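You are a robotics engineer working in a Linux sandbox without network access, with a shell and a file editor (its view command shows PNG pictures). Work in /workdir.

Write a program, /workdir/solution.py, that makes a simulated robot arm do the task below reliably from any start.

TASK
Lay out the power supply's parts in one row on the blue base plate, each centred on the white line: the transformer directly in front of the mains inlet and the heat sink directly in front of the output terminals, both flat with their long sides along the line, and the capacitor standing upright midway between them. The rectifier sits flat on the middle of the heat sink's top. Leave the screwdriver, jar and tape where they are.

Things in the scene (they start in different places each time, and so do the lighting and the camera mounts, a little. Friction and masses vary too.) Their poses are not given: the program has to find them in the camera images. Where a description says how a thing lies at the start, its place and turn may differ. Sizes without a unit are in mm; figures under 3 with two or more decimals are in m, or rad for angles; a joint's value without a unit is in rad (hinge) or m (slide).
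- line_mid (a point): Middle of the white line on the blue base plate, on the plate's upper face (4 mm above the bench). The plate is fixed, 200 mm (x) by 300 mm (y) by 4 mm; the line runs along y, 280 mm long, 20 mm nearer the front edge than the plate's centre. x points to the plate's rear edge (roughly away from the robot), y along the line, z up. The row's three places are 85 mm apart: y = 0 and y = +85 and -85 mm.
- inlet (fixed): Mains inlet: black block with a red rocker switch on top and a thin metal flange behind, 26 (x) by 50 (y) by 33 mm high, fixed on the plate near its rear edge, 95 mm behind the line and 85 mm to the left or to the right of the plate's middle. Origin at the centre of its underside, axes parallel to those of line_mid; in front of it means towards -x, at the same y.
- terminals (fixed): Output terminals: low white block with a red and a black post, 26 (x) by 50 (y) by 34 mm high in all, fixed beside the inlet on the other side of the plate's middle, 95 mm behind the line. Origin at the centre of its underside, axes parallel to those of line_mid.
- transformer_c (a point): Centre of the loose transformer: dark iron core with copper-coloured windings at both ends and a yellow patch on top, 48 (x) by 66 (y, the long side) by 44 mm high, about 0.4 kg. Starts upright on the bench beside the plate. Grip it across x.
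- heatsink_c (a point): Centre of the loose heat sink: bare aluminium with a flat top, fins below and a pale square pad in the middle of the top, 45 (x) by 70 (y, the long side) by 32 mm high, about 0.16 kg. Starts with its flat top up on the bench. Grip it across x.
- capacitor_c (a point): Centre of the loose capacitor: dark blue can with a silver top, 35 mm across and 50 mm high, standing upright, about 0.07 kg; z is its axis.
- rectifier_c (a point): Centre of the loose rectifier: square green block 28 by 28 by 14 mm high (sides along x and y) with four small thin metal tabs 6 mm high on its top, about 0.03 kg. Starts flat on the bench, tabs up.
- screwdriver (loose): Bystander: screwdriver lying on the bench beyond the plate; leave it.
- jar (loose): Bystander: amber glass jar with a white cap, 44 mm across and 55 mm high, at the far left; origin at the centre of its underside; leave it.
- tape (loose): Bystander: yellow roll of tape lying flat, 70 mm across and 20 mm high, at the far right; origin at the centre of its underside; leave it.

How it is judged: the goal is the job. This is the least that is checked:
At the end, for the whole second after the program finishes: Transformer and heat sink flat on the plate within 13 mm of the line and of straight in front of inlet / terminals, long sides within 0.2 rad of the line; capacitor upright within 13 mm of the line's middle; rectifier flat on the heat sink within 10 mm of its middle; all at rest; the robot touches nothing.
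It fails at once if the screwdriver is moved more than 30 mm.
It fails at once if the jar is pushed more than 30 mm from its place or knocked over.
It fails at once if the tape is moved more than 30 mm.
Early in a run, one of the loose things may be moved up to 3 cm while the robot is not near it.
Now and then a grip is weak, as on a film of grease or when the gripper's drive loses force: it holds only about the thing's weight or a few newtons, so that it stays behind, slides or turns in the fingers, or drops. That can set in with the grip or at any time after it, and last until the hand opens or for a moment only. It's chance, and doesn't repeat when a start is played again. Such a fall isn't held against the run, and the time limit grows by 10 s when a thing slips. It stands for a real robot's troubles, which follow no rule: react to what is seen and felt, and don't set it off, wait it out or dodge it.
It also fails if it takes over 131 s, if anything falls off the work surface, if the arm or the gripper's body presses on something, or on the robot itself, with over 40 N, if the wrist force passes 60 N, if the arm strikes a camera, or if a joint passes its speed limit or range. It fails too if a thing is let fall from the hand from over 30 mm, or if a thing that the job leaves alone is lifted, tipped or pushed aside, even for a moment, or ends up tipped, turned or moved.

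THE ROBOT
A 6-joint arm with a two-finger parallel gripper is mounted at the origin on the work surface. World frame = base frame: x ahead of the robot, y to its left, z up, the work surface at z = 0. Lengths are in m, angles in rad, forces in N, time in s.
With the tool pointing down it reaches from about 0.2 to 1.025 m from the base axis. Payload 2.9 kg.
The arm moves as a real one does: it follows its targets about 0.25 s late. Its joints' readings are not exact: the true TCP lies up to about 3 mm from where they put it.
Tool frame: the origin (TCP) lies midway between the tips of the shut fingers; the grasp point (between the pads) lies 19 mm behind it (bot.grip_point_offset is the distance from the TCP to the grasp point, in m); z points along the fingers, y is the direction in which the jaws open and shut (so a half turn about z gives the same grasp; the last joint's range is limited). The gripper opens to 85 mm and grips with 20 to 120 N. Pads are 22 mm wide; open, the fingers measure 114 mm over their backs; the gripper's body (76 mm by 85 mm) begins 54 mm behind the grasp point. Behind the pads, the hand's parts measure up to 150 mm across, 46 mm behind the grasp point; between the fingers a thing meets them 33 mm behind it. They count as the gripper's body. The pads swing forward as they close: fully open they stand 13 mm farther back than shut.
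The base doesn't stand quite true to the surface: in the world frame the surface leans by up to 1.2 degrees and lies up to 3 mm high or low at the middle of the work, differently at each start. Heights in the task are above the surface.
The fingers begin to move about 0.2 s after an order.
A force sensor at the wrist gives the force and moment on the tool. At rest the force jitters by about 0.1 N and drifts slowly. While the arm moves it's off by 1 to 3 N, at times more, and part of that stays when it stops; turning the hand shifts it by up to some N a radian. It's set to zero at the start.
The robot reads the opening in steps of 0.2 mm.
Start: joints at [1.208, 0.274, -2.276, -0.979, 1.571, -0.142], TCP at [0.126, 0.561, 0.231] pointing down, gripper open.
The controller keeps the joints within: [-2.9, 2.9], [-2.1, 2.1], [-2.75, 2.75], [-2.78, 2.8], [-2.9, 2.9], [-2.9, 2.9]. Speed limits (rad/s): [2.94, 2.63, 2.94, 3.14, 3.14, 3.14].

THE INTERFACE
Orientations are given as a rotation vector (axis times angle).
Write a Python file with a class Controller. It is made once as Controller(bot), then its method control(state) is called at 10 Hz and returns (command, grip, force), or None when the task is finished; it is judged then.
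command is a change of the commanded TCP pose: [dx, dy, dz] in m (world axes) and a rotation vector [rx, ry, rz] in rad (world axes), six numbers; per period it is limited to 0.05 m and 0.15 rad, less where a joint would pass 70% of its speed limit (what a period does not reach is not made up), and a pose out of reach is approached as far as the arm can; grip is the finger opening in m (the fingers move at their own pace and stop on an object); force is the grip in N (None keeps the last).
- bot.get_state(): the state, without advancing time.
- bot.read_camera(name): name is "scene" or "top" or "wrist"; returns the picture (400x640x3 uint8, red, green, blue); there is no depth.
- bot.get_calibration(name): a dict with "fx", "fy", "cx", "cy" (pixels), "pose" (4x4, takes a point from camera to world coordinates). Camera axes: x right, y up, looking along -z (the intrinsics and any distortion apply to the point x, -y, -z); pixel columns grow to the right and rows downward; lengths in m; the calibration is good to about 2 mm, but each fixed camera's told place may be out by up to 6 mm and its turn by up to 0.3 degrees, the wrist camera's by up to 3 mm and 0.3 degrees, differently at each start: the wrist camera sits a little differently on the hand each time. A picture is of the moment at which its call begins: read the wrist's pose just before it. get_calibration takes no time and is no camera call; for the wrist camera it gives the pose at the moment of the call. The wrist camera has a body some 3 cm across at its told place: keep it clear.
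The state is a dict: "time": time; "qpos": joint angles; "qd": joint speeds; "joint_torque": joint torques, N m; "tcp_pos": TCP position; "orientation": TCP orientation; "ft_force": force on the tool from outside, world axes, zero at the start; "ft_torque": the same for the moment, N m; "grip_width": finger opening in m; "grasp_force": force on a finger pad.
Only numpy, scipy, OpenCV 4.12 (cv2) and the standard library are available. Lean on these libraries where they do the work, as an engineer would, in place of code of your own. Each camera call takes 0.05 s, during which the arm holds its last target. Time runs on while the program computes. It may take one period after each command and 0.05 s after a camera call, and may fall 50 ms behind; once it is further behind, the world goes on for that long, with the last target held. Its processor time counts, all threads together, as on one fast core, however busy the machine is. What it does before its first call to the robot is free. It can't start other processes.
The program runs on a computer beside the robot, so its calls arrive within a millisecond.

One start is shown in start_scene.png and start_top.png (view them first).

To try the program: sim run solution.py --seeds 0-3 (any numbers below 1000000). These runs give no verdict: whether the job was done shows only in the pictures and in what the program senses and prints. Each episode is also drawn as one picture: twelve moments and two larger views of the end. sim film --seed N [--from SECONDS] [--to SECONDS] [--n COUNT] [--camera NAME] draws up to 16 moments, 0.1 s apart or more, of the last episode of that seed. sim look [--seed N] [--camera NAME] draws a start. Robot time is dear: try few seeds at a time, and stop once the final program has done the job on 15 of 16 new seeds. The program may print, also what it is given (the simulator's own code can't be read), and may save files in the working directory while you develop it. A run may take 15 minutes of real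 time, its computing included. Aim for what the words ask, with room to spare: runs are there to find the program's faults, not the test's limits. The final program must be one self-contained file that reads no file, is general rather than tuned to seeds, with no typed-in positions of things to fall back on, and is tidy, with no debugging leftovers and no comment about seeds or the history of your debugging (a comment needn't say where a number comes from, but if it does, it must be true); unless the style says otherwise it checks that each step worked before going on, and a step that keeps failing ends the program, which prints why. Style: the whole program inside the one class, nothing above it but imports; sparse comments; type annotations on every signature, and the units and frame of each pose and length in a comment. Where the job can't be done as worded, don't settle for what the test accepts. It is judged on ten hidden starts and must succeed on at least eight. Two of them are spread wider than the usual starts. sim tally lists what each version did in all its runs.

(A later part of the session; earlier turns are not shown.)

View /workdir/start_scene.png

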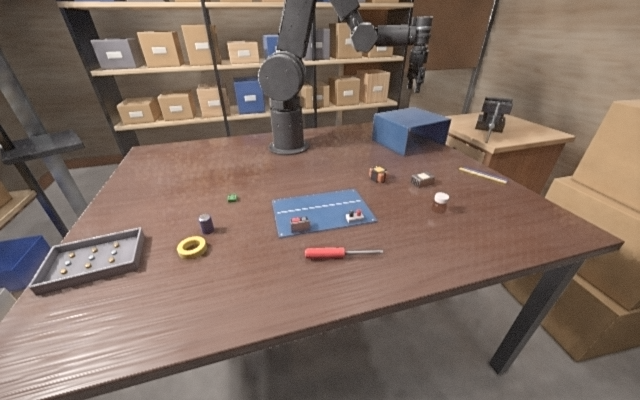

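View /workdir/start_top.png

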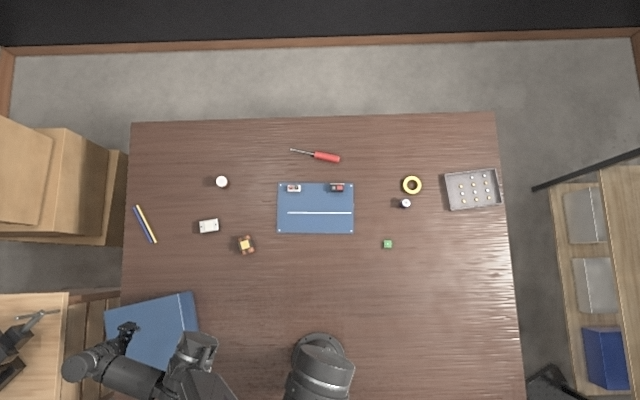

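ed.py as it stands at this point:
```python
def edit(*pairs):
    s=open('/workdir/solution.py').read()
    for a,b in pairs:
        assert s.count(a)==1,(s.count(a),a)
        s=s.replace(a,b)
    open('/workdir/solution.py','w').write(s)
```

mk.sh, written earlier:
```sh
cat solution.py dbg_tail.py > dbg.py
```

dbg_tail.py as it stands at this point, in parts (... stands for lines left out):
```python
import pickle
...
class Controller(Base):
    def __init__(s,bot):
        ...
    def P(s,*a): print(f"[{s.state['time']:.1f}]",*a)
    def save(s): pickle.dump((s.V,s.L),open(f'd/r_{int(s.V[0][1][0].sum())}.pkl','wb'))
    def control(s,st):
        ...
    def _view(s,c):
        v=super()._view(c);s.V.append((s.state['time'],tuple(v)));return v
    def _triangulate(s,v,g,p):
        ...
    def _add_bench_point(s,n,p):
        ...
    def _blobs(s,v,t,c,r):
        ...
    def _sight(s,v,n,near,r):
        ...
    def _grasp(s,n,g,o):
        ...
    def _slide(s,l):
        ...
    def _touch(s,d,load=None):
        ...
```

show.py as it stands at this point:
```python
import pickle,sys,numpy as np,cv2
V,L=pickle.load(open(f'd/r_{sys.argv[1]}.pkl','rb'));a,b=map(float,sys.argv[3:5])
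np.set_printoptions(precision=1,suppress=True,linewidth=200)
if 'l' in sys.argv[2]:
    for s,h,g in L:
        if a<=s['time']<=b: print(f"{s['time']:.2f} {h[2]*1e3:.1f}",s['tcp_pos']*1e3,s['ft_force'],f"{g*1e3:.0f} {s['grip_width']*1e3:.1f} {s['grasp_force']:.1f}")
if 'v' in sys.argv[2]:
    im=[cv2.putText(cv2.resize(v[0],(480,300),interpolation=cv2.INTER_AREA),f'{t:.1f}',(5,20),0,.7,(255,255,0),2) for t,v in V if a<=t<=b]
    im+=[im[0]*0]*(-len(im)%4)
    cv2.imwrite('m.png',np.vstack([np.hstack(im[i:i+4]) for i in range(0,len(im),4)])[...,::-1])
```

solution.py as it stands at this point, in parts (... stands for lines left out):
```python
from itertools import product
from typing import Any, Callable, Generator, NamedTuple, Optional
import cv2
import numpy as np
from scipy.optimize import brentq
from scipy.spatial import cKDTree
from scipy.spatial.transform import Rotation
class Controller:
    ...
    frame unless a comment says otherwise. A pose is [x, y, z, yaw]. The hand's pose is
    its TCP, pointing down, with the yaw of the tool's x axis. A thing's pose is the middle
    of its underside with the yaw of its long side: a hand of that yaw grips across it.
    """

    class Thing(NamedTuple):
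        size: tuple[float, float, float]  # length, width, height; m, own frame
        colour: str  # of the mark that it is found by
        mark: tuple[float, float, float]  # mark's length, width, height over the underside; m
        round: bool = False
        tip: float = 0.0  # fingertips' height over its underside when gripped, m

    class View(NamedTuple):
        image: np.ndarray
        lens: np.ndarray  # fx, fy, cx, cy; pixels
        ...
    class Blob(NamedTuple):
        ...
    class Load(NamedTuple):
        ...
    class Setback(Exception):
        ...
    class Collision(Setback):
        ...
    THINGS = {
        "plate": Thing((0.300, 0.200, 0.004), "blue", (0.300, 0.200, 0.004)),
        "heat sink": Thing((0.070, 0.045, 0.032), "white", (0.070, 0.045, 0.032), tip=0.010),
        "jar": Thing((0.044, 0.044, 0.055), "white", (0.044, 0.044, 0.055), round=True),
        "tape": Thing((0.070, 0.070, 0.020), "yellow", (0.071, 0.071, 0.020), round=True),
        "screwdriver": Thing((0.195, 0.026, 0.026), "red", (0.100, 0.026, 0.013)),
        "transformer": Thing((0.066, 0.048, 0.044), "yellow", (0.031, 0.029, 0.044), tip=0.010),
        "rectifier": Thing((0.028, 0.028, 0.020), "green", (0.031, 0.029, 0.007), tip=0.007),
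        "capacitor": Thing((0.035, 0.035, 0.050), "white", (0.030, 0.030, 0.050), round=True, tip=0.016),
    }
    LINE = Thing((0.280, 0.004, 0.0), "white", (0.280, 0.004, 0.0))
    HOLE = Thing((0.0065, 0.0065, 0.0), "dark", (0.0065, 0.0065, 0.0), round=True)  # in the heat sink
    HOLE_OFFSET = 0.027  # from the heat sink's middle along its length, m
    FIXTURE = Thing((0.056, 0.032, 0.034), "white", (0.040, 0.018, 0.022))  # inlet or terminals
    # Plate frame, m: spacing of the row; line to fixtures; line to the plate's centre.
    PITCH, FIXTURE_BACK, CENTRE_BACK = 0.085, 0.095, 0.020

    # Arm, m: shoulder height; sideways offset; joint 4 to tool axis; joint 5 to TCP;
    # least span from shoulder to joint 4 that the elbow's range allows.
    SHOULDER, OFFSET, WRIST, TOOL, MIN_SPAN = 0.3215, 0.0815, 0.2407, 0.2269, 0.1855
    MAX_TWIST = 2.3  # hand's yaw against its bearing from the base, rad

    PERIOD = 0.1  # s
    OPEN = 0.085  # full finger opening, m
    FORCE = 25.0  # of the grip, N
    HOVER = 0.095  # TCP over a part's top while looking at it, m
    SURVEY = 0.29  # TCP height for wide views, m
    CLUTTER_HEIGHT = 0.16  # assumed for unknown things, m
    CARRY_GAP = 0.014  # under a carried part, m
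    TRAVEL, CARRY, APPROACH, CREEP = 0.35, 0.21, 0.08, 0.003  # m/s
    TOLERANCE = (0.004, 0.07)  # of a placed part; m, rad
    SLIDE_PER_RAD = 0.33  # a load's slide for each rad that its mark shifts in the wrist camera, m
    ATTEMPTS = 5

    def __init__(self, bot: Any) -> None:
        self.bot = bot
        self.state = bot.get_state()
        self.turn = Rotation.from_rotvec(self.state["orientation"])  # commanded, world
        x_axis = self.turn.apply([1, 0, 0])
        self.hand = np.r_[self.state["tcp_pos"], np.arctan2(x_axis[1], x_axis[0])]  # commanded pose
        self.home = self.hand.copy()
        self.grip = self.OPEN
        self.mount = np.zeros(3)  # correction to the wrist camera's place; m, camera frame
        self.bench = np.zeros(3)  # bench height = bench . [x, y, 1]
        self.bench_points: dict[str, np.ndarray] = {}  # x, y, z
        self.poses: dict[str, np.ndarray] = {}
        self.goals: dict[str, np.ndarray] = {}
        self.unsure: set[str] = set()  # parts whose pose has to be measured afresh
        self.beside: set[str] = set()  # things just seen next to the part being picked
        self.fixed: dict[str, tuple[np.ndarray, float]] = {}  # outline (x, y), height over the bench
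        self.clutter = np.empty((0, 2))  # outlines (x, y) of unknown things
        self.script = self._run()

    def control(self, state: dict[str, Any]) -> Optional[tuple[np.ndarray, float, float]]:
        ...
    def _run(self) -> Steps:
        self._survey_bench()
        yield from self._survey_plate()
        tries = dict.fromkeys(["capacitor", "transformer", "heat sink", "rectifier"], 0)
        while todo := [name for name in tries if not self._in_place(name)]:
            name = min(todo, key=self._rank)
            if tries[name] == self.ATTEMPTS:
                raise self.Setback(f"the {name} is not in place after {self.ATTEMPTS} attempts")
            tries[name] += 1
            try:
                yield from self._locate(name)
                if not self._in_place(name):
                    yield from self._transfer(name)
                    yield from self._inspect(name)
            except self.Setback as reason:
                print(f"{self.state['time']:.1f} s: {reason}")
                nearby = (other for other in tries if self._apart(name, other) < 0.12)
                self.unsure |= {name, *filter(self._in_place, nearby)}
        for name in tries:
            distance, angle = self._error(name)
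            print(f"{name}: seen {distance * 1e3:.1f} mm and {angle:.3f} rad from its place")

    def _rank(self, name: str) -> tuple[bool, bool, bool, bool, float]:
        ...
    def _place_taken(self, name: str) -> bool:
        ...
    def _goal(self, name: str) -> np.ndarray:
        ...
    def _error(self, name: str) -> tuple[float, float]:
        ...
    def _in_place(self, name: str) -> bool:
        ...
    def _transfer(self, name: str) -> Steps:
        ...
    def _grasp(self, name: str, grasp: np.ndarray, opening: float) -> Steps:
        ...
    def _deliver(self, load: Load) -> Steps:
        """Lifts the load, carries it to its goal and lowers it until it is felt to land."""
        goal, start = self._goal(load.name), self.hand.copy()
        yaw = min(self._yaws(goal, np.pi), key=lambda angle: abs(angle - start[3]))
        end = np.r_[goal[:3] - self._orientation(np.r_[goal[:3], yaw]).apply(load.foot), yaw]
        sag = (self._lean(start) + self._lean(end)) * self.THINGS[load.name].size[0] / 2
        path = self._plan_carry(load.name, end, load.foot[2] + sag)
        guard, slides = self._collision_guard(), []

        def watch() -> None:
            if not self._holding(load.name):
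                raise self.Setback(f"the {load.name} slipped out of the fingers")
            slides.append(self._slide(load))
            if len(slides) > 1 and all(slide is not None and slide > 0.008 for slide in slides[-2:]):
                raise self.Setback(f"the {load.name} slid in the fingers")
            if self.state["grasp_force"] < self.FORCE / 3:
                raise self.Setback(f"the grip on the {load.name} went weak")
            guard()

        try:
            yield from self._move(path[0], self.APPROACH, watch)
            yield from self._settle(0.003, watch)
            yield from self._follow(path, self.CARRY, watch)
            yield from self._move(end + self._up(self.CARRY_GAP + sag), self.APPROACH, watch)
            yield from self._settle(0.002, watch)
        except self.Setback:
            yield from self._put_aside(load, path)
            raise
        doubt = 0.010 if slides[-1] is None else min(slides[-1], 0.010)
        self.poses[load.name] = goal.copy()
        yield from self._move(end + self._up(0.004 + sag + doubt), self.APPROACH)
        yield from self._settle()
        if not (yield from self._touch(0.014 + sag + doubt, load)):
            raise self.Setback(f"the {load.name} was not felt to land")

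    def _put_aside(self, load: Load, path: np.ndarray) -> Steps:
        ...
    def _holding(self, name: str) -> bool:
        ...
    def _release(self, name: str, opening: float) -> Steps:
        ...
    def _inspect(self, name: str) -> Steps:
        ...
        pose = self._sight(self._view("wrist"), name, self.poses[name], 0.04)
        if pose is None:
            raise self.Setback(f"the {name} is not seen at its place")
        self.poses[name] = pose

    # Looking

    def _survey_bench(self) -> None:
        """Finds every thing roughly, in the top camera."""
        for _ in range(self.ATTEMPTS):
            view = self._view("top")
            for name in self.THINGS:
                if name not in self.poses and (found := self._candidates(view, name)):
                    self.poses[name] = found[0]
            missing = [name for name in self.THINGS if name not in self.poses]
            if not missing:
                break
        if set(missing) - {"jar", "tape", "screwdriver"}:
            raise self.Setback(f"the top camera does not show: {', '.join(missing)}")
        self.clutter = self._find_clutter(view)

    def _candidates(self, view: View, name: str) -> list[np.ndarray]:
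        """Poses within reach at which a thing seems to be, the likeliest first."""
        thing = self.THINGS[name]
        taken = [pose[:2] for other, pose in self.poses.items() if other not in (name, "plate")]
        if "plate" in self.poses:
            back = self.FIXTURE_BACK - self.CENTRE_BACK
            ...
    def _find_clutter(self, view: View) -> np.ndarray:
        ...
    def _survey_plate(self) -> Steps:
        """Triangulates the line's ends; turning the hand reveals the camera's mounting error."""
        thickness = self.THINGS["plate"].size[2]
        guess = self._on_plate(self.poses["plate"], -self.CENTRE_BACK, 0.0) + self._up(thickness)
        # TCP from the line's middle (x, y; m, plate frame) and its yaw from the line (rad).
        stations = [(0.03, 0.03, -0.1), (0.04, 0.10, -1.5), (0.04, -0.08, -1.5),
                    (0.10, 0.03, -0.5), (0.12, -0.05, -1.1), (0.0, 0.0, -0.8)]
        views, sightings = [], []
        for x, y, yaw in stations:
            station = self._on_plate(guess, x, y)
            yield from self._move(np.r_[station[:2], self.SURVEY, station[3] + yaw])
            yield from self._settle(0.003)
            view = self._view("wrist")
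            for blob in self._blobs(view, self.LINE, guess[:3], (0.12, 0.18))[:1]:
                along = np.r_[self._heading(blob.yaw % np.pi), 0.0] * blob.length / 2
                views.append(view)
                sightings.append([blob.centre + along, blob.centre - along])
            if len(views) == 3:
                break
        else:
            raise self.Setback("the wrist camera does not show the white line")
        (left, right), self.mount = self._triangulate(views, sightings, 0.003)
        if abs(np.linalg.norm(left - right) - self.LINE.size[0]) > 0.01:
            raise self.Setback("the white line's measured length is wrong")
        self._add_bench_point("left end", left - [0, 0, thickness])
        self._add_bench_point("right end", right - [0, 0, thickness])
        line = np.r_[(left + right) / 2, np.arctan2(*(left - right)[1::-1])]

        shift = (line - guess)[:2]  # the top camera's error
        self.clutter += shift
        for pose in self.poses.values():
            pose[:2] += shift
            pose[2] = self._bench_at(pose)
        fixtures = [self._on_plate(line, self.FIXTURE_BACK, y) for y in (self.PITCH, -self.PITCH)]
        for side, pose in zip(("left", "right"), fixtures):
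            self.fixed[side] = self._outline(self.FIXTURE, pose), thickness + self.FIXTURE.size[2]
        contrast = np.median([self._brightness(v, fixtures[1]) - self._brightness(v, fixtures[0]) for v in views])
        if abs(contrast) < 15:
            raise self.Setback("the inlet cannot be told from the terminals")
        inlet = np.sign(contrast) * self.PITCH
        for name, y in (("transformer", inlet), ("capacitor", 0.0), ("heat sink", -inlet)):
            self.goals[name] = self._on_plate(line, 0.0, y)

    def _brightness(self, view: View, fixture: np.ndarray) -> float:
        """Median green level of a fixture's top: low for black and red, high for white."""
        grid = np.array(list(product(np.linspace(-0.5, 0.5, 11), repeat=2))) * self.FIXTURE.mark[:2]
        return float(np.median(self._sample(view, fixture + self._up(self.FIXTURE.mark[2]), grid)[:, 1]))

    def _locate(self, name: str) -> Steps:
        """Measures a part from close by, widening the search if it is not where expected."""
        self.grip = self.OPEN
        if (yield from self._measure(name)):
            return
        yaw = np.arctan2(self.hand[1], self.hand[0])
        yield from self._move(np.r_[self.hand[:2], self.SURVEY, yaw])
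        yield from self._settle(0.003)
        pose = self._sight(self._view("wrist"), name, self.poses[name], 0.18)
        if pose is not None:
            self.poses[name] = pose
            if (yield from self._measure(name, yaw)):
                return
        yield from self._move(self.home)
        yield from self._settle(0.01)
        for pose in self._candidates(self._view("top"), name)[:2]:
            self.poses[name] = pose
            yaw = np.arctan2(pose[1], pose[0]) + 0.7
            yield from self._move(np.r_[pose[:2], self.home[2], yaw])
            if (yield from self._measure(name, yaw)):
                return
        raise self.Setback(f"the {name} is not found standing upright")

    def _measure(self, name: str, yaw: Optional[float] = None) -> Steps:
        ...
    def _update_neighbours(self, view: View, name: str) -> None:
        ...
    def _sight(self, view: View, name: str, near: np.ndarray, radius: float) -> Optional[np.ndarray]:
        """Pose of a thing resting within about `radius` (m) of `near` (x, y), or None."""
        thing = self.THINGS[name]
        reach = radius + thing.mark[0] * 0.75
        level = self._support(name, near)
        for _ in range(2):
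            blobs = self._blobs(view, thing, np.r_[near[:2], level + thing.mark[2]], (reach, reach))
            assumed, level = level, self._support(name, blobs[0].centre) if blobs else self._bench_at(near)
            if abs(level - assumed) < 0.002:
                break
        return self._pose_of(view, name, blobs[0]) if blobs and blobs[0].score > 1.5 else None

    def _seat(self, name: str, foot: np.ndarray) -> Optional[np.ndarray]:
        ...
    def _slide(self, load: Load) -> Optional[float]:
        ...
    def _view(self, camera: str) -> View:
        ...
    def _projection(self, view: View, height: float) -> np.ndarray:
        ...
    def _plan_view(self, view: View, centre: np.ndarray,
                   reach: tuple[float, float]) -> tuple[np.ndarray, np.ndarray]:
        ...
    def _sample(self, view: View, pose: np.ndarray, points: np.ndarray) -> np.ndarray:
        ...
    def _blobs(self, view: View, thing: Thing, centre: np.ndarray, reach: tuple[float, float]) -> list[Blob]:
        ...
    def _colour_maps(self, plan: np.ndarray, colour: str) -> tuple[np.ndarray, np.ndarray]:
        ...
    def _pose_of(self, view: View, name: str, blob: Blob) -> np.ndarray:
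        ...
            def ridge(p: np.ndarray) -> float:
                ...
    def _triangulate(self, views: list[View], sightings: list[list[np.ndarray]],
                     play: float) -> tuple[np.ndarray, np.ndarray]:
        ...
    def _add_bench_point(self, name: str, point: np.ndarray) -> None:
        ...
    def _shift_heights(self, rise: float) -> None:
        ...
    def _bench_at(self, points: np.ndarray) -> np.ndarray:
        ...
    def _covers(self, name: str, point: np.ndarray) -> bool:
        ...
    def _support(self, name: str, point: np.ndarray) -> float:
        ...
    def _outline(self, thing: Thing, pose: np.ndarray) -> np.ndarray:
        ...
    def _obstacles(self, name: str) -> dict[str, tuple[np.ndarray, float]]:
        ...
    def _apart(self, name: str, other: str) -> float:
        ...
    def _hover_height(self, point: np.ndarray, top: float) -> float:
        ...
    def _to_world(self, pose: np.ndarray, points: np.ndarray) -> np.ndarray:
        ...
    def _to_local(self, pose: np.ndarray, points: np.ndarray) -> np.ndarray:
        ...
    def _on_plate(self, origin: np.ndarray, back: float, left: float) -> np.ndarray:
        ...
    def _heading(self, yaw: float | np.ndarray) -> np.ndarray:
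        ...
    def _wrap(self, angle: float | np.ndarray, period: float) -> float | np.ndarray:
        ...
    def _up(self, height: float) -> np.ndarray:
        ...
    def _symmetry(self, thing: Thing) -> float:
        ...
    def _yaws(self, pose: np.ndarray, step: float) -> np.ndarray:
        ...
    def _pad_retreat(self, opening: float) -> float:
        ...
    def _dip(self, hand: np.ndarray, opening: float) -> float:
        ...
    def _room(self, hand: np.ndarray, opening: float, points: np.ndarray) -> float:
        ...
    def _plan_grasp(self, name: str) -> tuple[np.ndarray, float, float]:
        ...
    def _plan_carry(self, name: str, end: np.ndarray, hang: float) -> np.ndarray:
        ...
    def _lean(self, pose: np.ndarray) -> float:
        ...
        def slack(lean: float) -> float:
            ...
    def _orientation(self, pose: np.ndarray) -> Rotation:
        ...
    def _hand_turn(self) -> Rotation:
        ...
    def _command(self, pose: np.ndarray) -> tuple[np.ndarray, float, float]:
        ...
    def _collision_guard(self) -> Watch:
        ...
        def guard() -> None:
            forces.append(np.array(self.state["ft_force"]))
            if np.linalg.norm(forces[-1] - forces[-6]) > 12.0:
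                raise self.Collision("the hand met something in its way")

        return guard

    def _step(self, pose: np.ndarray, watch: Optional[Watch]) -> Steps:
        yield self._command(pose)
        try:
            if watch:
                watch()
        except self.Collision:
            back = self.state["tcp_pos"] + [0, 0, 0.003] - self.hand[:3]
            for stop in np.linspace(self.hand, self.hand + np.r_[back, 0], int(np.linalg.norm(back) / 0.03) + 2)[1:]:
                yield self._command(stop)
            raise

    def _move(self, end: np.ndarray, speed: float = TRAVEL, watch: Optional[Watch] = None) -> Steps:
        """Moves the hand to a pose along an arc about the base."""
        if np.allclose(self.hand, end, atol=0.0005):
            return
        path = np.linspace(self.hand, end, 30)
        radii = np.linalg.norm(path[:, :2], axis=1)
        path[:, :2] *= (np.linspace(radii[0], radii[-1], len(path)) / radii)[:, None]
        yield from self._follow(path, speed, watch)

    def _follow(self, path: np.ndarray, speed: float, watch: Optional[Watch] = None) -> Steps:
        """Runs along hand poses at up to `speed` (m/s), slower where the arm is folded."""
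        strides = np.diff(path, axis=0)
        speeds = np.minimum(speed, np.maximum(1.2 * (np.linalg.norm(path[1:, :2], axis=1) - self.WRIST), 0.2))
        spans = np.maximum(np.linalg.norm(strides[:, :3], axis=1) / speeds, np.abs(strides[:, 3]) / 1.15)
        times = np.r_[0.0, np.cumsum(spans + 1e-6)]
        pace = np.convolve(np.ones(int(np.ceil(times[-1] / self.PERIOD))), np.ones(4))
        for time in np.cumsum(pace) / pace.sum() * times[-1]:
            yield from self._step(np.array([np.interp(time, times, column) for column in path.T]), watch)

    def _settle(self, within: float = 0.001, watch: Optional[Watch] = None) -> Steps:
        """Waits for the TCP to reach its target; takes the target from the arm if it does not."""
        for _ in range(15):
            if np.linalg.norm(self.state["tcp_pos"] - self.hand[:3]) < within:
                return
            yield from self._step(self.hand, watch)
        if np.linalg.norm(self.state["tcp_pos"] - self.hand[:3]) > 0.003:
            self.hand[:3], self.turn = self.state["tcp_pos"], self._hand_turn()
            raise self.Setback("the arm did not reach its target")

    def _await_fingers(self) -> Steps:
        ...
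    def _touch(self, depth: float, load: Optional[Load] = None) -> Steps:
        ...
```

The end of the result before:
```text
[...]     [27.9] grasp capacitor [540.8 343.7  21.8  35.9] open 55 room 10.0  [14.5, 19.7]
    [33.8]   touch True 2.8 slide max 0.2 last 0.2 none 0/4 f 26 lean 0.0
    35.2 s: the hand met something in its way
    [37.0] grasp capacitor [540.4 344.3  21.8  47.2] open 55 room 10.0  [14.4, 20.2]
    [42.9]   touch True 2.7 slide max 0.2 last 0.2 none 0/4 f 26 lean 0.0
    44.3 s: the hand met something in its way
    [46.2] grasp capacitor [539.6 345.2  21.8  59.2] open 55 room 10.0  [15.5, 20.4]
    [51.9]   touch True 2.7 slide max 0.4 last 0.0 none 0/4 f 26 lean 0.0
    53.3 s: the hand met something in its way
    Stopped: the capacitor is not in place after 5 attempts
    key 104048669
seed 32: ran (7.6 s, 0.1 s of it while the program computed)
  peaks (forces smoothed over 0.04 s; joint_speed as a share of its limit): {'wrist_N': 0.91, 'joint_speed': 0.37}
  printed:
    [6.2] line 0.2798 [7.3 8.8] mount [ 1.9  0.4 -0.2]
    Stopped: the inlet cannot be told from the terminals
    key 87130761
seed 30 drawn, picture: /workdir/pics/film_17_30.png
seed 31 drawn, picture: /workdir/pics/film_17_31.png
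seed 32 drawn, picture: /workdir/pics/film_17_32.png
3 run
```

```bash
cd /workdir; python3 show.py 80772183 l 11.8 14.2; python3 show.py 87130761 v 0 33; python3 -c "
import cv2,numpy as np
a=np.hstack([cv2.resize(cv2.imread(f'tops/{s}.png')[140:300,160:480],None,fx=3,fy=3,interpolation=cv2.INTER_CUBIC) for s in (96,133)])
cv2.imwrite('m.png',np.vstack([cv2.imread('m.png'),a]))"
```

View /workdir/m.png

```text
11.82 18.7 [ 528.5 -362.7   20.6] [0.5 0.5 0.3] 55 54.9 0.0
11.92 18.7 [ 528.7 -363.    20. ] [ 0.   0.3 -0.4] 55 54.9 0.0
12.02 18.7 [ 528.9 -363.1   19.9] [ 0.5  0.2 -0.2] 55 54.9 0.0
12.12 18.7 [ 529.  -363.2   19.8] [ 0.4  0.2 -0.3] 55 54.9 0.0
12.22 18.7 [ 529.  -363.2   19.6] [ 0.5  0.4 -0.1] 55 54.9 0.0
12.32 18.7 [ 528.9 -363.1   19.4] [ 0.4  0.  -0. ] 55 54.9 0.0
12.42 18.7 [ 528.9 -363.1   19.3] [ 0.3 -0.1 -0.2] 55 54.9 0.0
12.52 18.7 [ 528.9 -363.1   19.2] [ 0.5  0.1 -0.2] 28 54.9 0.0
12.62 18.7 [ 528.9 -363.1   19.2] [ 0.5  0.1 -0.3] 28 54.9 0.0
12.72 18.7 [ 528.9 -363.1   19.2] [ 0.5  0.1 -0.3] 28 41.8 0.0
12.82 18.7 [ 529.1 -363.3   19.4] [ 0.8 -0.   0.8] 28 34.4 24.8
12.92 18.7 [ 529.1 -363.3   19.4] [0.2 0.3 0.6] 28 34.4 24.8
13.02 18.7 [ 529.1 -363.3   19.4] [0.1 0.2 0.6] 28 34.4 24.8
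13.17 20.3 [ 529.1 -363.3   19.4] [0.2 0.4 0.6] 28 34.4 24.8
13.32 23.4 [ 529.1 -363.3   19.4] [0.4 0.2 0.6] 28 34.4 24.8
13.47 28.1 [ 529.  -363.2   19.3] [ 2.3 -1.4 15.1] 28 34.4 26.6
13.62 22.3 [ 528.6 -362.8   20.8] [ 0.6 -0.2 -1.2] 28 34.4 24.9
13.77 22.0 [ 529.5 -363.7   23.6] [ 0.3  0.2 -1. ] 28 34.4 24.9
13.87 21.7 [ 529.5 -363.7   23.7] [ 0.6  0.3 -1. ] 28 34.4 24.9
13.97 21.4 [ 529.5 -363.7   23.7] [ 0.4  0.2 -0.7] 28 34.4 24.9
14.07 21.1 [ 529.4 -363.9   23.7] [ 0.4  0.2 -1.4] 28 34.4 24.9
14.17 20.8 [ 529.8 -364.3   24.4] [ 0.5  0.1 -0.6] 28 34.4 24.9
```

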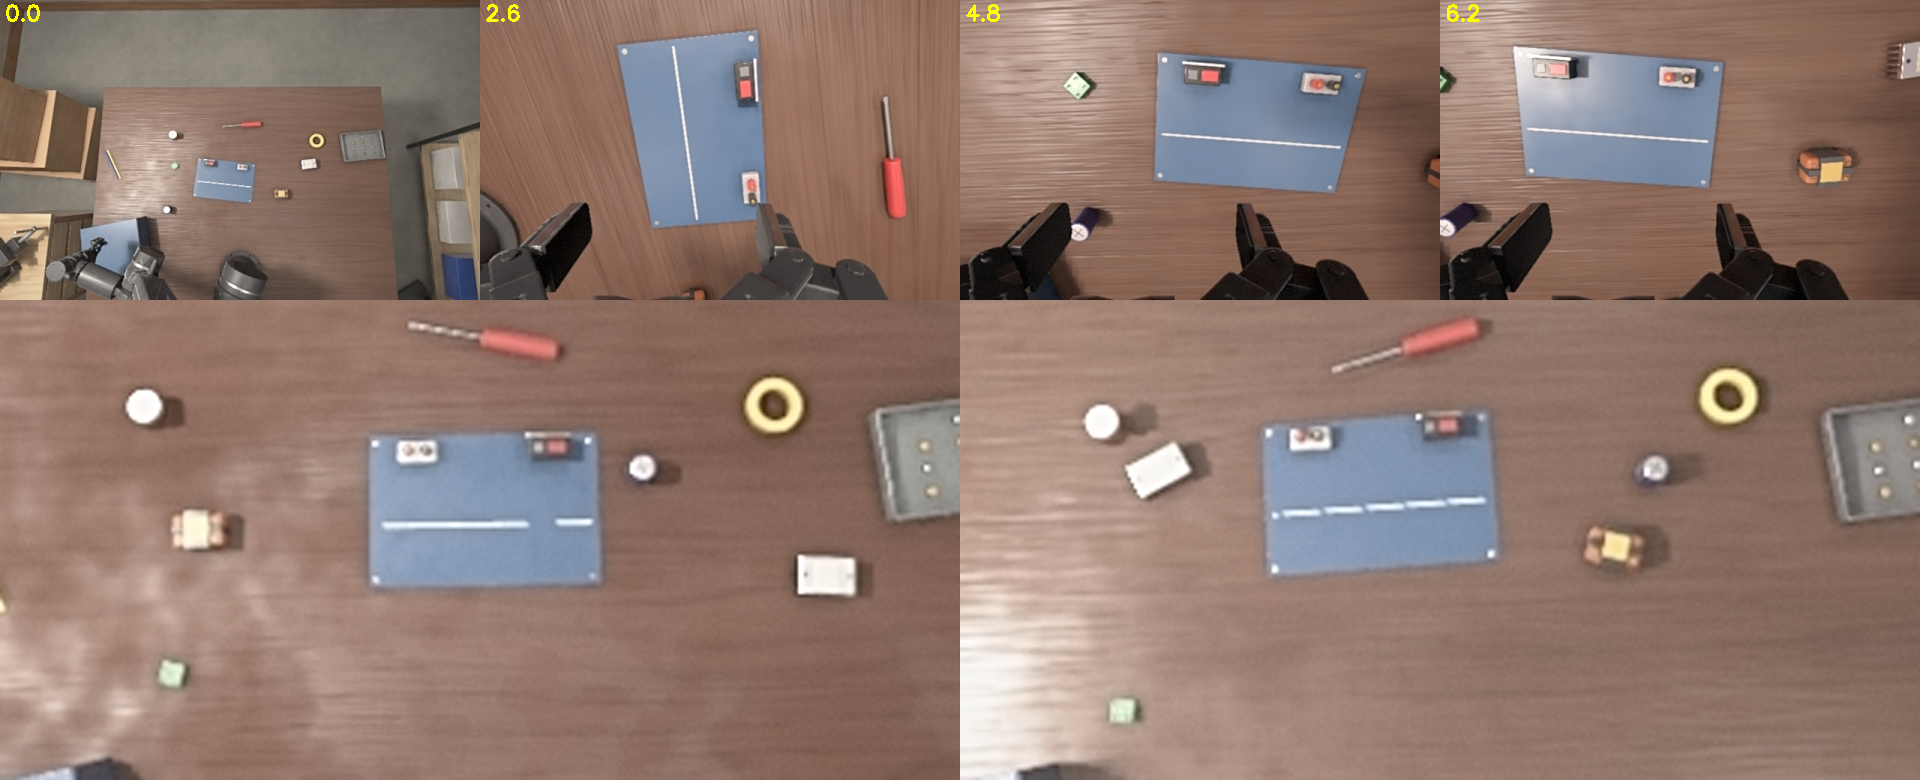

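```bash
cd /workdir; cat >> ed.py <<'E'
import re
def method(name,new):
    s=open('solution.py').read()
    m=re.search(r'    def '+name+r'\(.*?(?=\n    def |\n    # [A-Z]|\Z)',s,re.S)
    open('solution.py','w').write((s[:m.start()]+new.lstrip('\n')+s[m.end():]).replace("\n\n\n    def","\n\n    def"))
E
python3 - <<'E'
from ed import *
method('_survey_bench','''
    def _survey_bench(self) -> Steps:
        """Finds every thing roughly: in the top camera or, where glare hides it, from the wrist."""
        view = self._view("top")
        missing = [name for name in self.THINGS if not self._spot(view, name, 0.3)]
        self.clutter = self._find_clutter(view)
        missing = yield from self._sweep(missing)
        if set(missing) - {"jar", "tape", "screwdriver"}:
            raise self.Setback(f"not found: {', '.join(missing)}")

    def _sweep(self, names: list[str]) -> Steps:
        """Scans the bench with the wrist camera until the things are found; returns those that are not."""
        for radius, bearing in self.SWEEP:
            if not names:
                break
            yield from self._move(np.r_[radius * self._heading(bearing), self.SURVEY, bearing])
            yield from self._settle(0.005)
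            view = self._view("wrist")._replace(cell=0.001)
            names = [name for name in names if not self._spot(view, name, 2.0)]
        return names
''')
method('_candidates','''
    def _spot(self, view: View, name: str, least_score: float) -> bool:
        """Looks for a thing anywhere within reach, and notes its pose if it is seen."""
        thing = self.THINGS[name]
        for blob in self._blobs(view, thing, np.array([0.52, 0.0, thing.mark[2]]), (0.42, 0.62)):
            if blob.score > least_score and 0.33 < np.hypot(*blob.centre[:2]) < 1.0 and self._unclaimed(name, blob):
                self.poses[name] = self._pose_of(view, name, blob)
                return True
        return False

    def _unclaimed(self, name: str, blob: Blob) -> bool:
        """Whether no other known thing accounts for the blob."""
        taken = [pose[:2] for other, pose in self.poses.items()
                 if other not in (name, "plate") and {name, other} != {"rectifier", "heat sink"}]
        if "plate" in self.poses:
            back = self.FIXTURE_BACK - self.CENTRE_BACK
            taken += [self._on_plate(self.poses["plate"], back, y)[:2] for y in (self.PITCH, -self.PITCH)]
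        return name == "rectifier" or all(np.linalg.norm(blob.centre[:2] - spot) > 0.025 for spot in taken)
''')
method('_brightness','''
    def _brightness(self, view: View, fixture: np.ndarray) -> float:
        """Median grey level along a fixture's front edge, clear of its switch or posts."""
        edge = np.array(list(product(np.linspace(-0.022, 0.022, 15), (0.009, 0.011))))
        return float(np.median(self._sample(view, fixture + self._up(0.015), edge)[:, 1]))
''')
edit(
("        self._survey_bench()","        yield from self._survey_bench()"),
('''        yield from self._move(self.home)
        yield from self._settle(0.01)
        for pose in self._candidates(self._view("top"), name)[:2]:
            self.poses[name] = pose
            yaw = np.arctan2(pose[1], pose[0]) + 0.7
            yield from self._move(np.r_[pose[:2], self.home[2], yaw])
            if (yield from self._measure(name, yaw)):
                return
        raise self.Setback(f"the {name} is not found standing upright")
''','''        if (yield from self._sweep([name])) or not (yield from self._measure(name)):
            raise self.Setback(f"the {name} is not found standing upright")
'''),
("        self.home = self.hand.copy()\n",""),
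("    CLUTTER_HEIGHT =","    # TCP's distance (m) and bearing (rad) from the base for a search of the whole bench.\n    SWEEP = ((0.50, 0.7), (0.68, 0.5), (0.68, 0.0), (0.68, -0.5), (0.50, -0.7), (0.50, 0.0))\n    CLUTTER_HEIGHT ="),
('''            assumed, level = level''','''            blobs = [blob for blob in blobs if self._unclaimed(name, blob)]
            assumed, level = level'''),
('''            yield from self._move(path[0], self.APPROACH, watch)
''','''            yield from self._move(start + self._up(0.003), 0.01)  # a brisk start makes the arm dip
            yield from self._move(path[0], self.APPROACH, watch)
'''),
('''FIXTURE = Thing((0.056, 0.032, 0.034), "white", (0.040, 0.018, 0.022))''','''FIXTURE = Thing((0.056, 0.032, 0.034))'''),
("        colour: str  #",'        colour: str = ""  #'),
("        mark: tuple[float, float, float]  # mark's","        mark: tuple[float, float, float] = (0.0, 0.0, 0.0)  # its"),
)
E
cat > t_fix.py <<'E'
import pickle,glob,numpy as np
from solution import Controller
np.set_printoptions(precision=1,suppress=True)
for f in glob.glob('d/r_*'):
    V,L=pickle.load(open(f,'rb'))
    class B: get_state=lambda s:L[0][0]
    c=Controller(B());V=[c.View(*v) for t,v in V];c._spot(V[0],'plate',.3);g=c._on_plate(c.poses['plate'],-.02,0)+c._up(.004);o=[]
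    for v in V[1:4]:
        b=c._blobs(v,c.LINE,g[:3],(.12,.18))
        if not b: o.append(None);continue
        l=np.r_[b[0].centre,b[0].yaw];o.append((round(float(b[0].score),1),[int(c._brightness(v,c._on_plate(l,.095,y))) for y in (.085,-.085)]))
    print(f,o)
E
python3 t_fix.py; sh mk.sh; sim run dbg.py --seeds 32-32
```

```text
d/r_87130761.pkl [(10.8, [87, 213]), (9.9, [94, 182]), (6.1, [189, 207])]
d/r_81051180.pkl [(13.8, [161, 83]), (12.6, [156, 86]), (13.9, [160, 99])]
d/r_104048669.pkl [(11.5, [228, 111]), (9.0, [223, 106]), (10.1, [215, 89])]
d/r_80772183.pkl [(4.4, [80, 211]), (7.8, [85, 219]), (9.9, [77, 210])]
d/r_84485306.pkl [(13.2, [230, 83]), (12.4, [219, 89]), (9.2, [225, 81])]
d/r_94661222.pkl [(11.3, [97, 230]), (10.3, [82, 211]), None]
d/r_87653510.pkl [(12.7, [237, 105]), (11.2, [224, 104]), (7.8, [225, 92])]
d/r_92749205.pkl [(9.7, [220, 122]), (8.7, [221, 107]), (7.5, [206, 92])]
d/r_93546373.pkl [(12.6, [219, 98]), (10.2, [194, 86]), (8.4, [206, 95])]
seed 32: stopped at 128.42 s: the program stopped with an error, or used up its computing time (128.42 s, 0.12 s of it while the program computed)
  peaks (forces smoothed over 0.04 s; joint_speed as a share of its limit): {'wrist_N': 22.05, 'joint_speed': 0.41}
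  printed:
    Traceback (most recent call last):
      File "/workdir/dbg.py", line 877, in control
        if r is None: s.save(); print('key',int(s.V[0][1][0].sum()))
                      ~~~~~~^^
      File "/workdir/dbg.py", line 872, in save
        def save(s): pickle.dump((s.V,s.L),open(f'd/r_{int(s.V[0][1][0].sum())}.pkl','wb'))
                     ~~~~~~~~~~~^^^^^^^^^^^^^^^^^^^^^^^^^^^^^^^^^^^^^^^^^^^^^^^^^^^^^^^^^^^
    OSError: [Errno 27] File too large
    [6.3] line 0.2798 [7.4 8.9] mount [ 1.9  0.3 -0.2]
    [9.9] grasp capacitor [297.9 358.8  17.1   5.7] open 55 room 10.0 dz -1.0/-0.1 [21.6, 22.0]
    [22.6]   touch True 7.6 slide max 3.4 last 3.0 none 10/28 f 26 lean 0.0
    [27.5] grasp transformer [ 368.1 -229.8   11.4   92.3] open 68 room 10.0 dz -2.7/-0.7 [10.8, 11.3]
    [41.3]   touch True 4.7 slide max 1.4 last 0.5 none 0/41 f 28 lean 0.0
    [46.5] grasp heat sink [ 524.7 -344.9   12.2   97.4] open 65 room 10.0 dz -2.0/-0.6 [13.1, 7.4, 10.0, 1.1]
    [53.8]   touch True 2.8 slide max 0.2 last 0.1 none 0/2 f 27 lean 0.0
    55.1 s: the hand met something in its way
    [57.0] grasp heat sink [ 524.9 -344.9   12.2   97.3] open 65 room 10.0  [12.6, 8.1, 9.7, 0.7]
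    [65.8]   touch True 2.8 slide max 0.1 last 0.1 none 0/2 f 29 lean 0.0
    67.1 s: the hand met something in its way
    [68.9] grasp heat sink [ 525.1 -345.1   12.2   97.2] open 65 room 10.0  [12.7, 8.0, 9.6, 0.8]
    [76.2]   touch True 2.8 slide max 0.1 last 0.1 none 0/2 f 27 lean 0.0
    77.5 s: the hand met something in its way
    [79.5] grasp heat sink [ 525.3 -345.2   12.2   97.1] open 65 room 10.0  [12.7, 7.6, 9.8, 0.8]
    [86.8]   touch True 2.8 slide max 0.4 last 0.4 none 0/2 f 27 lean 0.0
    88.1 s: the hand met something in its way
    [90.0] grasp heat sink [ 525.5 -345.1   12.2   97. ] open 65 room 10.0  [12.7, 7.8, 9.7, 0.8]
    [103.7]   touch True 7.5 slide max 1.7 last 1.2 none 0/31 f 27 lean 0.3
    [108.0] grasp rectifier [518.6 339.   10.1 132.7] open 48 room 10.0  [9.6, 10.4]
    [115.1]   touch True 9.6 slide max 0.0 last 0.0 none 0/1 f 6 lean 0.0
    [126.8]   touch True 6.6 slide max 1.5 last 1.5 none 0/38 f 26 lean 4.1
    capacitor: seen 0.6 mm and 0.000 rad from its place
    transformer: seen 1.2 mm and 0.005 rad from its place
    heat sink: seen 2.1 mm and 0.005 rad from its place
    rectifier: seen 0.5 mm and 0.005 rad from its place
seed 32 drawn, picture: /workdir/pics/film_18_32.png
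1 run
```

```bash
cd /workdir; ulimit -f; ls -la d | head -20; rm d/r_87130761.pkl; python3 - <<'E'
import pickle,glob,numpy as np
np.set_printoptions(precision=1,suppress=True,linewidth=220)
for f in glob.glob('d/r_*'):
    V,L=pickle.load(open(f,'rb'))
    if len(V)>28: continue
    print(f)
    for i in range(1,len(L)-20):
        if L[i][2]==0 and L[i-1][2]>0:
            print(round(np.hypot(*L[i][1][:2]),2),np.array([s['ft_force'][2]-L[i][0]['ft_force'][2] for s,_,_ in L[i+2:i+15]]))
V,L=pickle.load(open('d/r_93546373.pkl','rb'))
for s,h,g in L:
    if 41.5<s['time']<44.5: print(f"{s['time']:.2f}",h[:3]*1e3,(s['tcp_pos']-h[:3])*1e3,s['qd']*1e3,s['ft_force'],g)
E
```

```text
unlimited
total 272112
drwxr-xr-x 2 agent agent     4096 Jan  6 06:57 .
drwxr-xr-x 5 agent agent     4096 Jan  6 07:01 ..
-rw-r--r-- 1 agent agent  3844099 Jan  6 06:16 a_369674.pkl
-rw-r--r-- 1 agent agent  6983283 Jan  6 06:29 b_87130761.pkl
-rw-r--r-- 1 agent agent  6986799 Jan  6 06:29 b_94661222.pkl
-rw-r--r-- 1 agent agent 30273459 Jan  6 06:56 r_104048669.pkl
-rw-r--r-- 1 agent agent 30273459 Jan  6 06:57 r_80772183.pkl
-rw-r--r-- 1 agent agent 20395622 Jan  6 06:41 r_81051180.pkl
-rw-r--r-- 1 agent agent 21920124 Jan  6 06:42 r_84485306.pkl
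-rw-r--r-- 1 agent agent 67108864 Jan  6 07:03 r_87130761.pkl
-rw-r--r-- 1 agent agent 20405286 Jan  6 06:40 r_87653510.pkl
-rw-r--r-- 1 agent agent 25036776 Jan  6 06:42 r_92749205.pkl
-rw-r--r-- 1 agent agent 20393206 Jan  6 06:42 r_93546373.pkl
-rw-r--r-- 1 agent agent 22692039 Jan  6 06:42 r_94661222.pkl
-rw-r--r-- 1 agent agent  2305571 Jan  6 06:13 s_93546373.pkl
d/r_81051180.pkl
0.6 [ 0.   1.   0.9  1.1  0.8  1.2  4.  -1.  -1.  -1.5 -0.4 -0.3 -0.8]
0.51 [-0.5 -0.5 -0.7 -0.5 -0.7 -0.7 14.4 -2.4 -1.5 -1.9 -1.8 -1.6 -1.9]
0.52 [-0.1  1.   0.2  0.2  0.4  0.3 14.3 -6.2 -4.8 -4.6 -4.9 -4.6 -5.1]
0.43 [-0.2  2.7 -0.5 -0.4 -0.1 -0.6 -0.5 -0.5 -0.7  0.  -0.3 -0.3 -0.3]
d/r_84485306.pkl
0.68 [-0.3  0.1  0.4  0.1  0.4  0.3  0.4 -1.4 -0.6 -0.6 -0.6 -0.9 -1. ]
0.55 [-0.1 -0.3 -0.6 -0.5 -0.6 -0.8 15.9 -2.1 -2.2 -1.8 -1.4 -1.4 -1.8]
0.43 [-0.1  3.   2.2  2.3  2.3  2.3 11.9 -6.1 -5.7 -4.8 -4.5 -4.7 -5.2]
0.7 [ 0.4  4.5  3.7  4.6  4.7  3.5 -0.4 -0.6 -0.5 -0.1  0.4  0.1  0. ]
d/r_87653510.pkl
0.49 [-0.1  2.   2.   2.   2.   2.1 11.8 -1.4 -0.6 -0.4 -0.5 -0.7 -1.2]
0.5 [ 0.  -0.9 -0.5 -0.5 -0.7 -0.7 13.1 -2.2 -1.9 -1.2 -1.  -1.2 -1.4]
0.68 [-0.1 -1.5 -2.3 -2.5 -2.5 -2.3  1.9 -3.9 -5.3 -4.5 -4.6 -4.  -4.5]
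0.6 [1.  0.3 0.1 0.7 0.2 0.2 0.4 0.3 0.9 0.1 0.6 0.4 0.8]
d/r_93546373.pkl
0.69 [ 0.1  0.7  0.8  0.6  0.6  0.6  0.5 -1.4 -1.1 -0.3 -0.1 -0.7 -1.2]
0.56 [-0.3  1.8  0.7  0.7  0.8  0.6 17.4 -5.2 -4.7 -3.9 -4.  -4.4 -4.8]
0.68 [ 0.   0.6 -0.1 -0.1 -0.1 -0.   3.9 -2.3 -2.3 -1.1 -1.7 -1.4 -1.5]
0.52 [-0.3  2.5 -0.4 -0.3  3.3 -0.4 -1.  -1.1 -0.3 -0.8 -0.7 -0.3 -0.2]
41.51 [591.4 339.1  11.5] [-0.1  0.7  1.4] [ -0.1  12.4   4.6 -16.8   0.3   0.6] [0.6 0.9 0.2] 0.065
41.61 [591.4 339.1  11.5] [0.  0.8 1.3] [ 0.6  4.3  1.5 -8.2  0.6 -1.1] [0.5 0.9 0.3] 0.065
41.71 [591.4 339.1  11.5] [0.1 0.8 1.2] [ 0.7  4.1  1.2 -3.7 -0.6 -0.5] [0.6 1.1 0.2] 0.065
41.81 [591.4 339.1  11.5] [0.1 0.8 0.9] [ 0.4  4.9  0.4  0.1 -0.   0.5] [0.4 1.  0.5] 0.065
41.91 [591.4 339.1  11.5] [0.1 0.6 0.7] [ -0.    3.3   0.6  -0.3 -22.1   0.1] [0.4 0.8 0.4] 0.065
42.01 [591.4 339.1  11.5] [0.1 0.5 0.6] [ 0.2  1.3 -0.1 -0.4 -0.1 -1. ] [0.6 1.  0.3] 0.0
42.11 [591.4 339.1  11.5] [0.  0.5 0.5] [-0.2  1.9  0.2 -0.9 -0.1  0.3] [0.5 1.  0.4] 0.0
42.21 [591.4 339.1  11.5] [0.  0.5 0.5] [-0.3  0.1  0.   0.6 -0.1 -0.6] [0.7 1.  0.3] 0.0
42.31 [591.4 339.1  11.5] [0.3 0.6 0.8] [ 0.2  1.6 -1.2 -0.8 -0.  -0.1] [1.2 0.8 0.9] 0.0
42.41 [591.4 339.1  11.5] [0.3 0.6 0.8] [ 0.2  0.7 -0.5 -0.1  0.4 -0.3] [0.7 1.1 0.2] 0.0
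42.51 [591.4 339.1  11.5] [0.3 0.6 0.8] [-0.1 -0.8  0.4 -0.2 -0.9  0.2] [0.9 1.1 0.2] 0.0
42.66 [591.4 339.1  13.3] [ 0.3  0.6 -0.9] [-0.4  0.5 -0.4 -0.8  0.3  0.3] [0.7 1.1 0.2] 0.0
42.76 [591.4 339.1  16.7] [ 0.3  0.6 -4.4] [-0.1 -0.1 -0.4  0.3 -0.4 -0.6] [0.8 0.8 0.3] 0.0
42.86 [591.4 339.1  21.9] [ 0.3  0.6 -9.6] [-0.4 -2.1  4.  20.6  0.6 -1.2] [1.8 1.4 4.2] 0.0
42.96 [591.4 339.1  27.1] [ -0.3   0.4 -14.8] [ -0.  -52.6   1.4 114.2  -0.   -0.6] [ 0.5  0.7 -2. ] 0.0
43.06 [591.4 339.1  30.6] [  0.2   0.6 -14.4] [  -0.3 -130.     0.6   88.     0.3    0.2] [ 0.3  0.3 -2. ] 0.0
43.16 [591.4 339.1  32.3] [ 2.   1.3 -8.5] [  -0.7 -147.4  -28.4   77.3   -0.8   -0.9] [ 0.6  0.8 -0.9] 0.0
43.26 [591.4 339.1  32.3] [ 1.9  1.3 -2.9] [ -0.2 -99.6 -41.1  57.9  -0.1   0.3] [ 0.6  0.9 -1.4] 0.0
43.36 [591.4 339.1  32.3] [ 1.1  1.  -0.4] [  0.3 -39.1 -19.7  32.1   0.8   1.1] [ 0.5  1.  -1.1] 0.0
43.51 [591.  335.   32.4] [0.8 4.8 0. ] [ 0.4 -3.  -6.4  7.   0.6  0.6] [ 0.8  1.2 -1.2] 0.0
43.61 [590.3 326.6  32.4] [ 1.  12.1 -0.3] [-28.8  -9.7 -36.9   0.1   0.2   0.1] [ 0.8  1.1 -1.2] 0.0
43.71 [589.1 314.1  32.4] [ 0.9 20.3 -1.3] [-73.7 -21.2 -95.  -22.2  -0.6   0. ] [ 0.3  1.  -1.3] 0.0
43.81 [587.6 297.5  32.5] [ 2.  29.6 -1. ] [-127.3  -33.2 -152.7 -152.3    0.1 -143.6] [ 1.5  0.9 -1.1] 0.0
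43.91 [586.1 280.8  32.6] [ 3.  35.1 -0.4] [-178.6  -40.1 -207.4 -177.2   -0.4 -175.2] [ 0.5  0.6 -1.1] 0.0
44.01 [584.5 264.1  32.6] [ 3.4 37.4 -0.2] [-213.3  -40.2 -234.2 -195.9    0.7 -197.2] [ 0.5  1.1 -1. ] 0.0
44.11 [583.  247.5  32.7] [ 3.7 38.3 -0.2] [-228.2  -37.3 -236.5 -203.5    0.1 -212.3] [ 0.5  0.9 -1.1] 0.0
44.21 [581.5 230.8  32.8] [ 3.9 38.8 -0. ] [-237.6  -32.3 -230.2 -202.     1.1 -221.8] [ 0.3  0.8 -1.3] 0.0
44.31 [579.9 214.1  32.8] [ 4.1 39.1  0.1] [-243.2  -27.7 -223.6 -198.5    0.2 -229. ] [ 0.5  1.6 -1.8] 0.0
44.41 [578.4 197.5  32.9] [ 4.2 39.3  0.1] [-249.8  -23.7 -215.2 -191.9   -0.6 -234.4] [ 0.7  1.  -1.6] 0.0
```

```bash
cd /workdir; rm d/r_*; python3 - <<'E'
from ed import *
edit(
('''            yield from self._move(start + self._up(0.003), 0.01)  # a brisk start makes the arm dip
''',''),
("guard, slides = self._collision_guard(), []","slides = []"),
('''went weak")
            guard()
''','''went weak")
'''),
('''            yield from self._follow(path, self.CARRY, watch)
            yield from self._move(end + self._up(self.CARRY_GAP + sag), self.APPROACH, watch)
''','''            guard = self._collision_guard()
            yield from self._follow(path, self.CARRY, watch, guard)
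            yield from self._move(end + self._up(self.CARRY_GAP + sag), self.APPROACH, watch, guard)
'''),
("pose: np.ndarray, watch: Optional[Watch])","pose: np.ndarray, *watches: Watch)"),
('''            if watch:
''','''            for watch in watches:
'''),
("speed: float = TRAVEL, watch: Optional[Watch] = None","speed: float = TRAVEL, *watches: Watch"),
("self._follow(path, speed, watch)","self._follow(path, speed, *watches)"),
("speed: float, watch: Optional[Watch] = None","speed: float, *watches: Watch"),
("path.T]), watch)","path.T]), *watches)"),
("within: float = 0.001, watch: Optional[Watch] = None","within: float = 0.0015, *watches: Watch"),
("self._step(self.hand, watch)","self._step(self.hand, *watches)"),
("atol=0.0005","atol=0.001"),
)
t=open('dbg_tail.py').read()
t=t.replace("s.V.append((s.state['time'],tuple(v)))","s.V.append((s.state['time'],(cv2.imencode('.jpg',v[0],[1,97])[1],*v[1:])))").replace("if r>.05:","if r>.057:")
open('dbg_tail.py','w').write(t)
t=open('show.py').read().replace("cv2.resize(v[0]","cv2.resize(cv2.imdecode(v[0],1)");open('show.py','w').write(t)
E
sh mk.sh; sim run dbg.py --seeds 30-31; for s in 36 96 58; do sim run dbg.py --seeds $s-$s; done
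```

```text
seed 30: ran (77.28 s, 0.12 s of it while the program computed)
  peaks (forces smoothed over 0.04 s; joint_speed as a share of its limit): {'wrist_N': 13.98, 'joint_speed': 0.38}
  printed:
    [6.4] line 0.2801 [1.8 4.4] mount [1.7 1.2 0.7]
    [9.0] grasp capacitor [ 528.4 -363.8   18.6   23.1] open 55 room 10.0 dz 1.5/0.3 [22.4, 16.8]
    [22.2]   touch True 13.9 slide max -1.0 last -1.0 none 30/30 f 25 lean 0.0
    [26.8] grasp heat sink [466.7 411.    2.4  66.5] open 65 room 10.0 dz -0.5/-0.1 [20.3, 16.6]
    [38.8]   touch True 3.9 slide max 0.4 last 0.3 none 0/41 f 26 lean 0.0
    [43.1] grasp transformer [664.5 271.5   6.9  61.8] open 68 room 10.0 dz 3.2/0.3 [9.8, 10.0]
    [54.6]   touch True 5.1 slide max 0.2 last 0.2 none 0/34 f 26 lean 0.0
    [60.0] grasp rectifier [ 370.6 -306.1    7.     9.5] open 48 room 10.0  [9.4, 9.5]
    [66.3]   touch True 8.7 slide max 0.0 last 0.0 none 0/1 f 5 lean 0.0
    [74.3]   touch True 4.2 slide max 1.7 last 0.3 none 0/26 f 26 lean 0.0
    capacitor: seen 0.8 mm and 0.000 rad from its place
    transformer: seen 0.7 mm and 0.002 rad from its place
    heat sink: seen 1.2 mm and 0.008 rad from its place
    rectifier: seen 0.4 mm and 0.016 rad from its place
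    key 11328990
seed 31: ran (106.47 s, 0.62 s of it while the program computed)
  peaks (forces smoothed over 0.04 s; joint_speed as a share of its limit): {'wrist_N': 13.22, 'joint_speed': 0.46}
  printed:
    [6.5] line 0.2796 [8.9 9.6] mount [-2.7 -1.  -0.2]
    [9.6] grasp capacitor [541.3 342.6  21.8  28.4] open 55 room 10.0 dz 2.9/0.8 [20.8, 19.9]
    [21.0]   touch True 7.5 slide max 5.8 last 4.0 none 1/26 f 26 lean 0.0
    [26.9] grasp heat sink [ 355.3 -259.7    6.9  -62.7] open 65 room 10.0 dz -8.0/-0.5 [10.6, 12.0]
    [38.4]   touch True 2.8 slide max 0.2 last 0.1 none 0/38 f 26 lean 0.0
    40.0 s: the heat sink is not seen at its place
    [45.8] grasp transformer [376.6 320.2  10.8  52.8] open 68 room 10.0 dz 0.1/0.0 [16.4, 14.4, 11.6, 8.1]
    [59.4]   touch True 13.4 slide max 1.7 last -1.0 none 9/33 f 28 lean 0.0
    71.0 s: the heat sink is not found standing upright
    82.3 s: the heat sink is not found standing upright
    93.7 s: the heat sink is not found standing upright
    105.1 s: the heat sink is not found standing upright
    Stopped: the capacitor is not in place after 5 attempts
    key 12279106
seed 30 drawn, picture: /workdir/pics/film_20_30.png
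seed 31 drawn, picture: /workdir/pics/film_20_31.png
2 run
seed 36: ran (77.06 s, 0.11 s of it while the program computed)
  peaks (forces smoothed over 0.04 s; joint_speed as a share of its limit): {'wrist_N': 15.88, 'joint_speed': 0.37}
  printed:
    [6.7] line 0.2792 [ 8.7 10.7] mount [-0.  -1.2  0. ]
    [9.5] grasp capacitor [ 461.1 -412.    22.7    4.6] open 55 room 10.0 dz -0.6/-0.1 [16.8, 18.3]
    [21.0]   touch True 6.3 slide max 2.7 last 2.6 none 0/30 f 26 lean 0.0
    [25.5] grasp heat sink [595.8 375.4  16.6 119.2] open 55 room 5.0 dz -0.9/-0.2 [17.2, 16.5]
    [36.6]   touch True 5.5 slide max 1.3 last 0.2 none 0/31 f 26 lean 0.0
    38.4 s: the heat sink is not seen at its place
    [43.4] grasp transformer [ 402.  -307.9   14.6   20.4] open 68 room 10.0 dz -0.2/-0.1 [17.3, 14.2, 12.0, 12.5]
    [53.1]   touch True 4.3 slide max 1.2 last 0.3 none 0/23 f 27 lean 0.0
    [59.2] grasp rectifier [406.4 221.   10.  121.8] open 48 room 10.0  [1.6, 1.0, 9.3, 9.4]
    [64.9]   touch True 6.9 slide max 0.0 last 0.0 none 0/1 f 7 lean 0.0
    [74.1]   touch True 7.6 slide max 1.4 last 1.4 none 0/25 f 26 lean 0.0
    capacitor: seen 0.5 mm and 0.000 rad from its place
    transformer: seen 0.6 mm and 0.001 rad from its place
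    heat sink: seen 0.6 mm and 0.001 rad from its place
    rectifier: seen 1.5 mm and 0.045 rad from its place
    key 11814778
seed 36 drawn, picture: /workdir/pics/film_21_36.png
1 run
seed 96: ran (77.41 s, 0.11 s of it while the program computed)
  peaks (forces smoothed over 0.04 s; joint_speed as a share of its limit): {'wrist_N': 16.02, 'joint_speed': 0.37}
  printed:
    [6.7] line 0.2795 [5.8 9.6] mount [0.5 1.4 0.9]
    [9.1] grasp capacitor [ 608.5 -206.6   20.7   26.5] open 55 room 10.0 dz -0.9/-0.2 [22.5, 20.4]
    [19.7]   touch True 6.1 slide max 1.6 last 1.6 none 0/24 f 25 lean 0.0
    [24.6] grasp heat sink [ 447.7 -439.9   14.8   86.9] open 65 room 10.0 dz -2.5/-0.3 [15.8, 17.6]
    [36.9]   touch True 5.3 slide max 0.5 last 0.0 none 0/39 f 27 lean 0.0
    [40.8] grasp transformer [545.9 360.1   7.3  90.4] open 68 room 10.0 dz -0.9/-0.3 [10.9, 11.8]
    [53.6]   touch True 5.8 slide max 2.1 last 2.0 none 0/38 f 27 lean 0.0
    [58.7] grasp rectifier [366.2 395.8   4.6  77.1] open 48 room 10.0  [8.5, 9.3]
    [65.3]   touch True 10.1 slide max 0.0 last 0.0 none 0/1 f 7 lean 0.0
    [74.5]   touch True 4.3 slide max 0.4 last 0.3 none 0/31 f 26 lean 0.0
    capacitor: seen 1.6 mm and 0.000 rad from its place
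    transformer: seen 0.7 mm and 0.005 rad from its place
    heat sink: seen 0.7 mm and 0.003 rad from its place
    rectifier: seen 0.4 mm and 0.008 rad from its place
    key 11973152
seed 96 drawn, picture: /workdir/pics/film_22_96.png
1 run
seed 58: ran (87.18 s, 0.08 s of it while the program computed)
  peaks (forces smoothed over 0.04 s; joint_speed as a share of its limit): {'wrist_N': 16.03, 'joint_speed': 0.38}
  printed:
    [6.1] line 0.2808 [7.3 7.4] mount [ 1.4 -0.4 -0.6]
    [9.4] grasp capacitor [370.6 389.4  23.4  20.7] open 55 room 10.0 dz 6.2/1.2 [18.5, 23.6]
    [14.5]   touch False 4.5 slide max 0.3 last 0.3 none 0/2 f 2 lean 0.0
    15.9 s: the grip on the capacitor went weak
    [17.7] grasp capacitor [370.4 389.2  23.3  32.5] open 55 room 10.0  [18.3, 22.1]
    [27.5]   touch True 3.6 slide max 3.2 last 0.3 none 0/26 f 26 lean 0.0
    [33.4] grasp transformer [ 515.2 -350.7    4.6  -75.4] open 68 room 10.0 dz 1.4/0.2 [9.7, 8.5]
    [46.0]   touch True 2.1 slide max 0.5 last 0.4 none 0/47 f 28 lean 0.0
    [50.3] grasp heat sink [589.9 310.3  12.5 -88. ] open 65 room 10.0 dz 2.6/0.4 [9.5, 9.3]
    [62.7]   touch True 6.6 slide max 0.7 last 0.1 none 0/37 f 27 lean 8.0
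    [67.8] grasp rectifier [ 266.4 -336.4    7.   -99.2] open 48 room 10.0  [8.4, 8.4]
    [74.5]   touch True 9.8 slide max 0.0 last 0.0 none 0/1 f 7 lean 0.0
    [84.2]   touch True 5.1 slide max 1.9 last 1.1 none 0/35 f 26 lean 8.8
    capacitor: seen 0.5 mm and 0.000 rad from its place
    transformer: seen 0.7 mm and 0.001 rad from its place
    heat sink: seen 1.7 mm and 0.001 rad from its place
    rectifier: seen 2.3 mm and 0.008 rad from its place
    key 11703244
seed 58 drawn, picture: /workdir/pics/film_23_58.png
1 run
```

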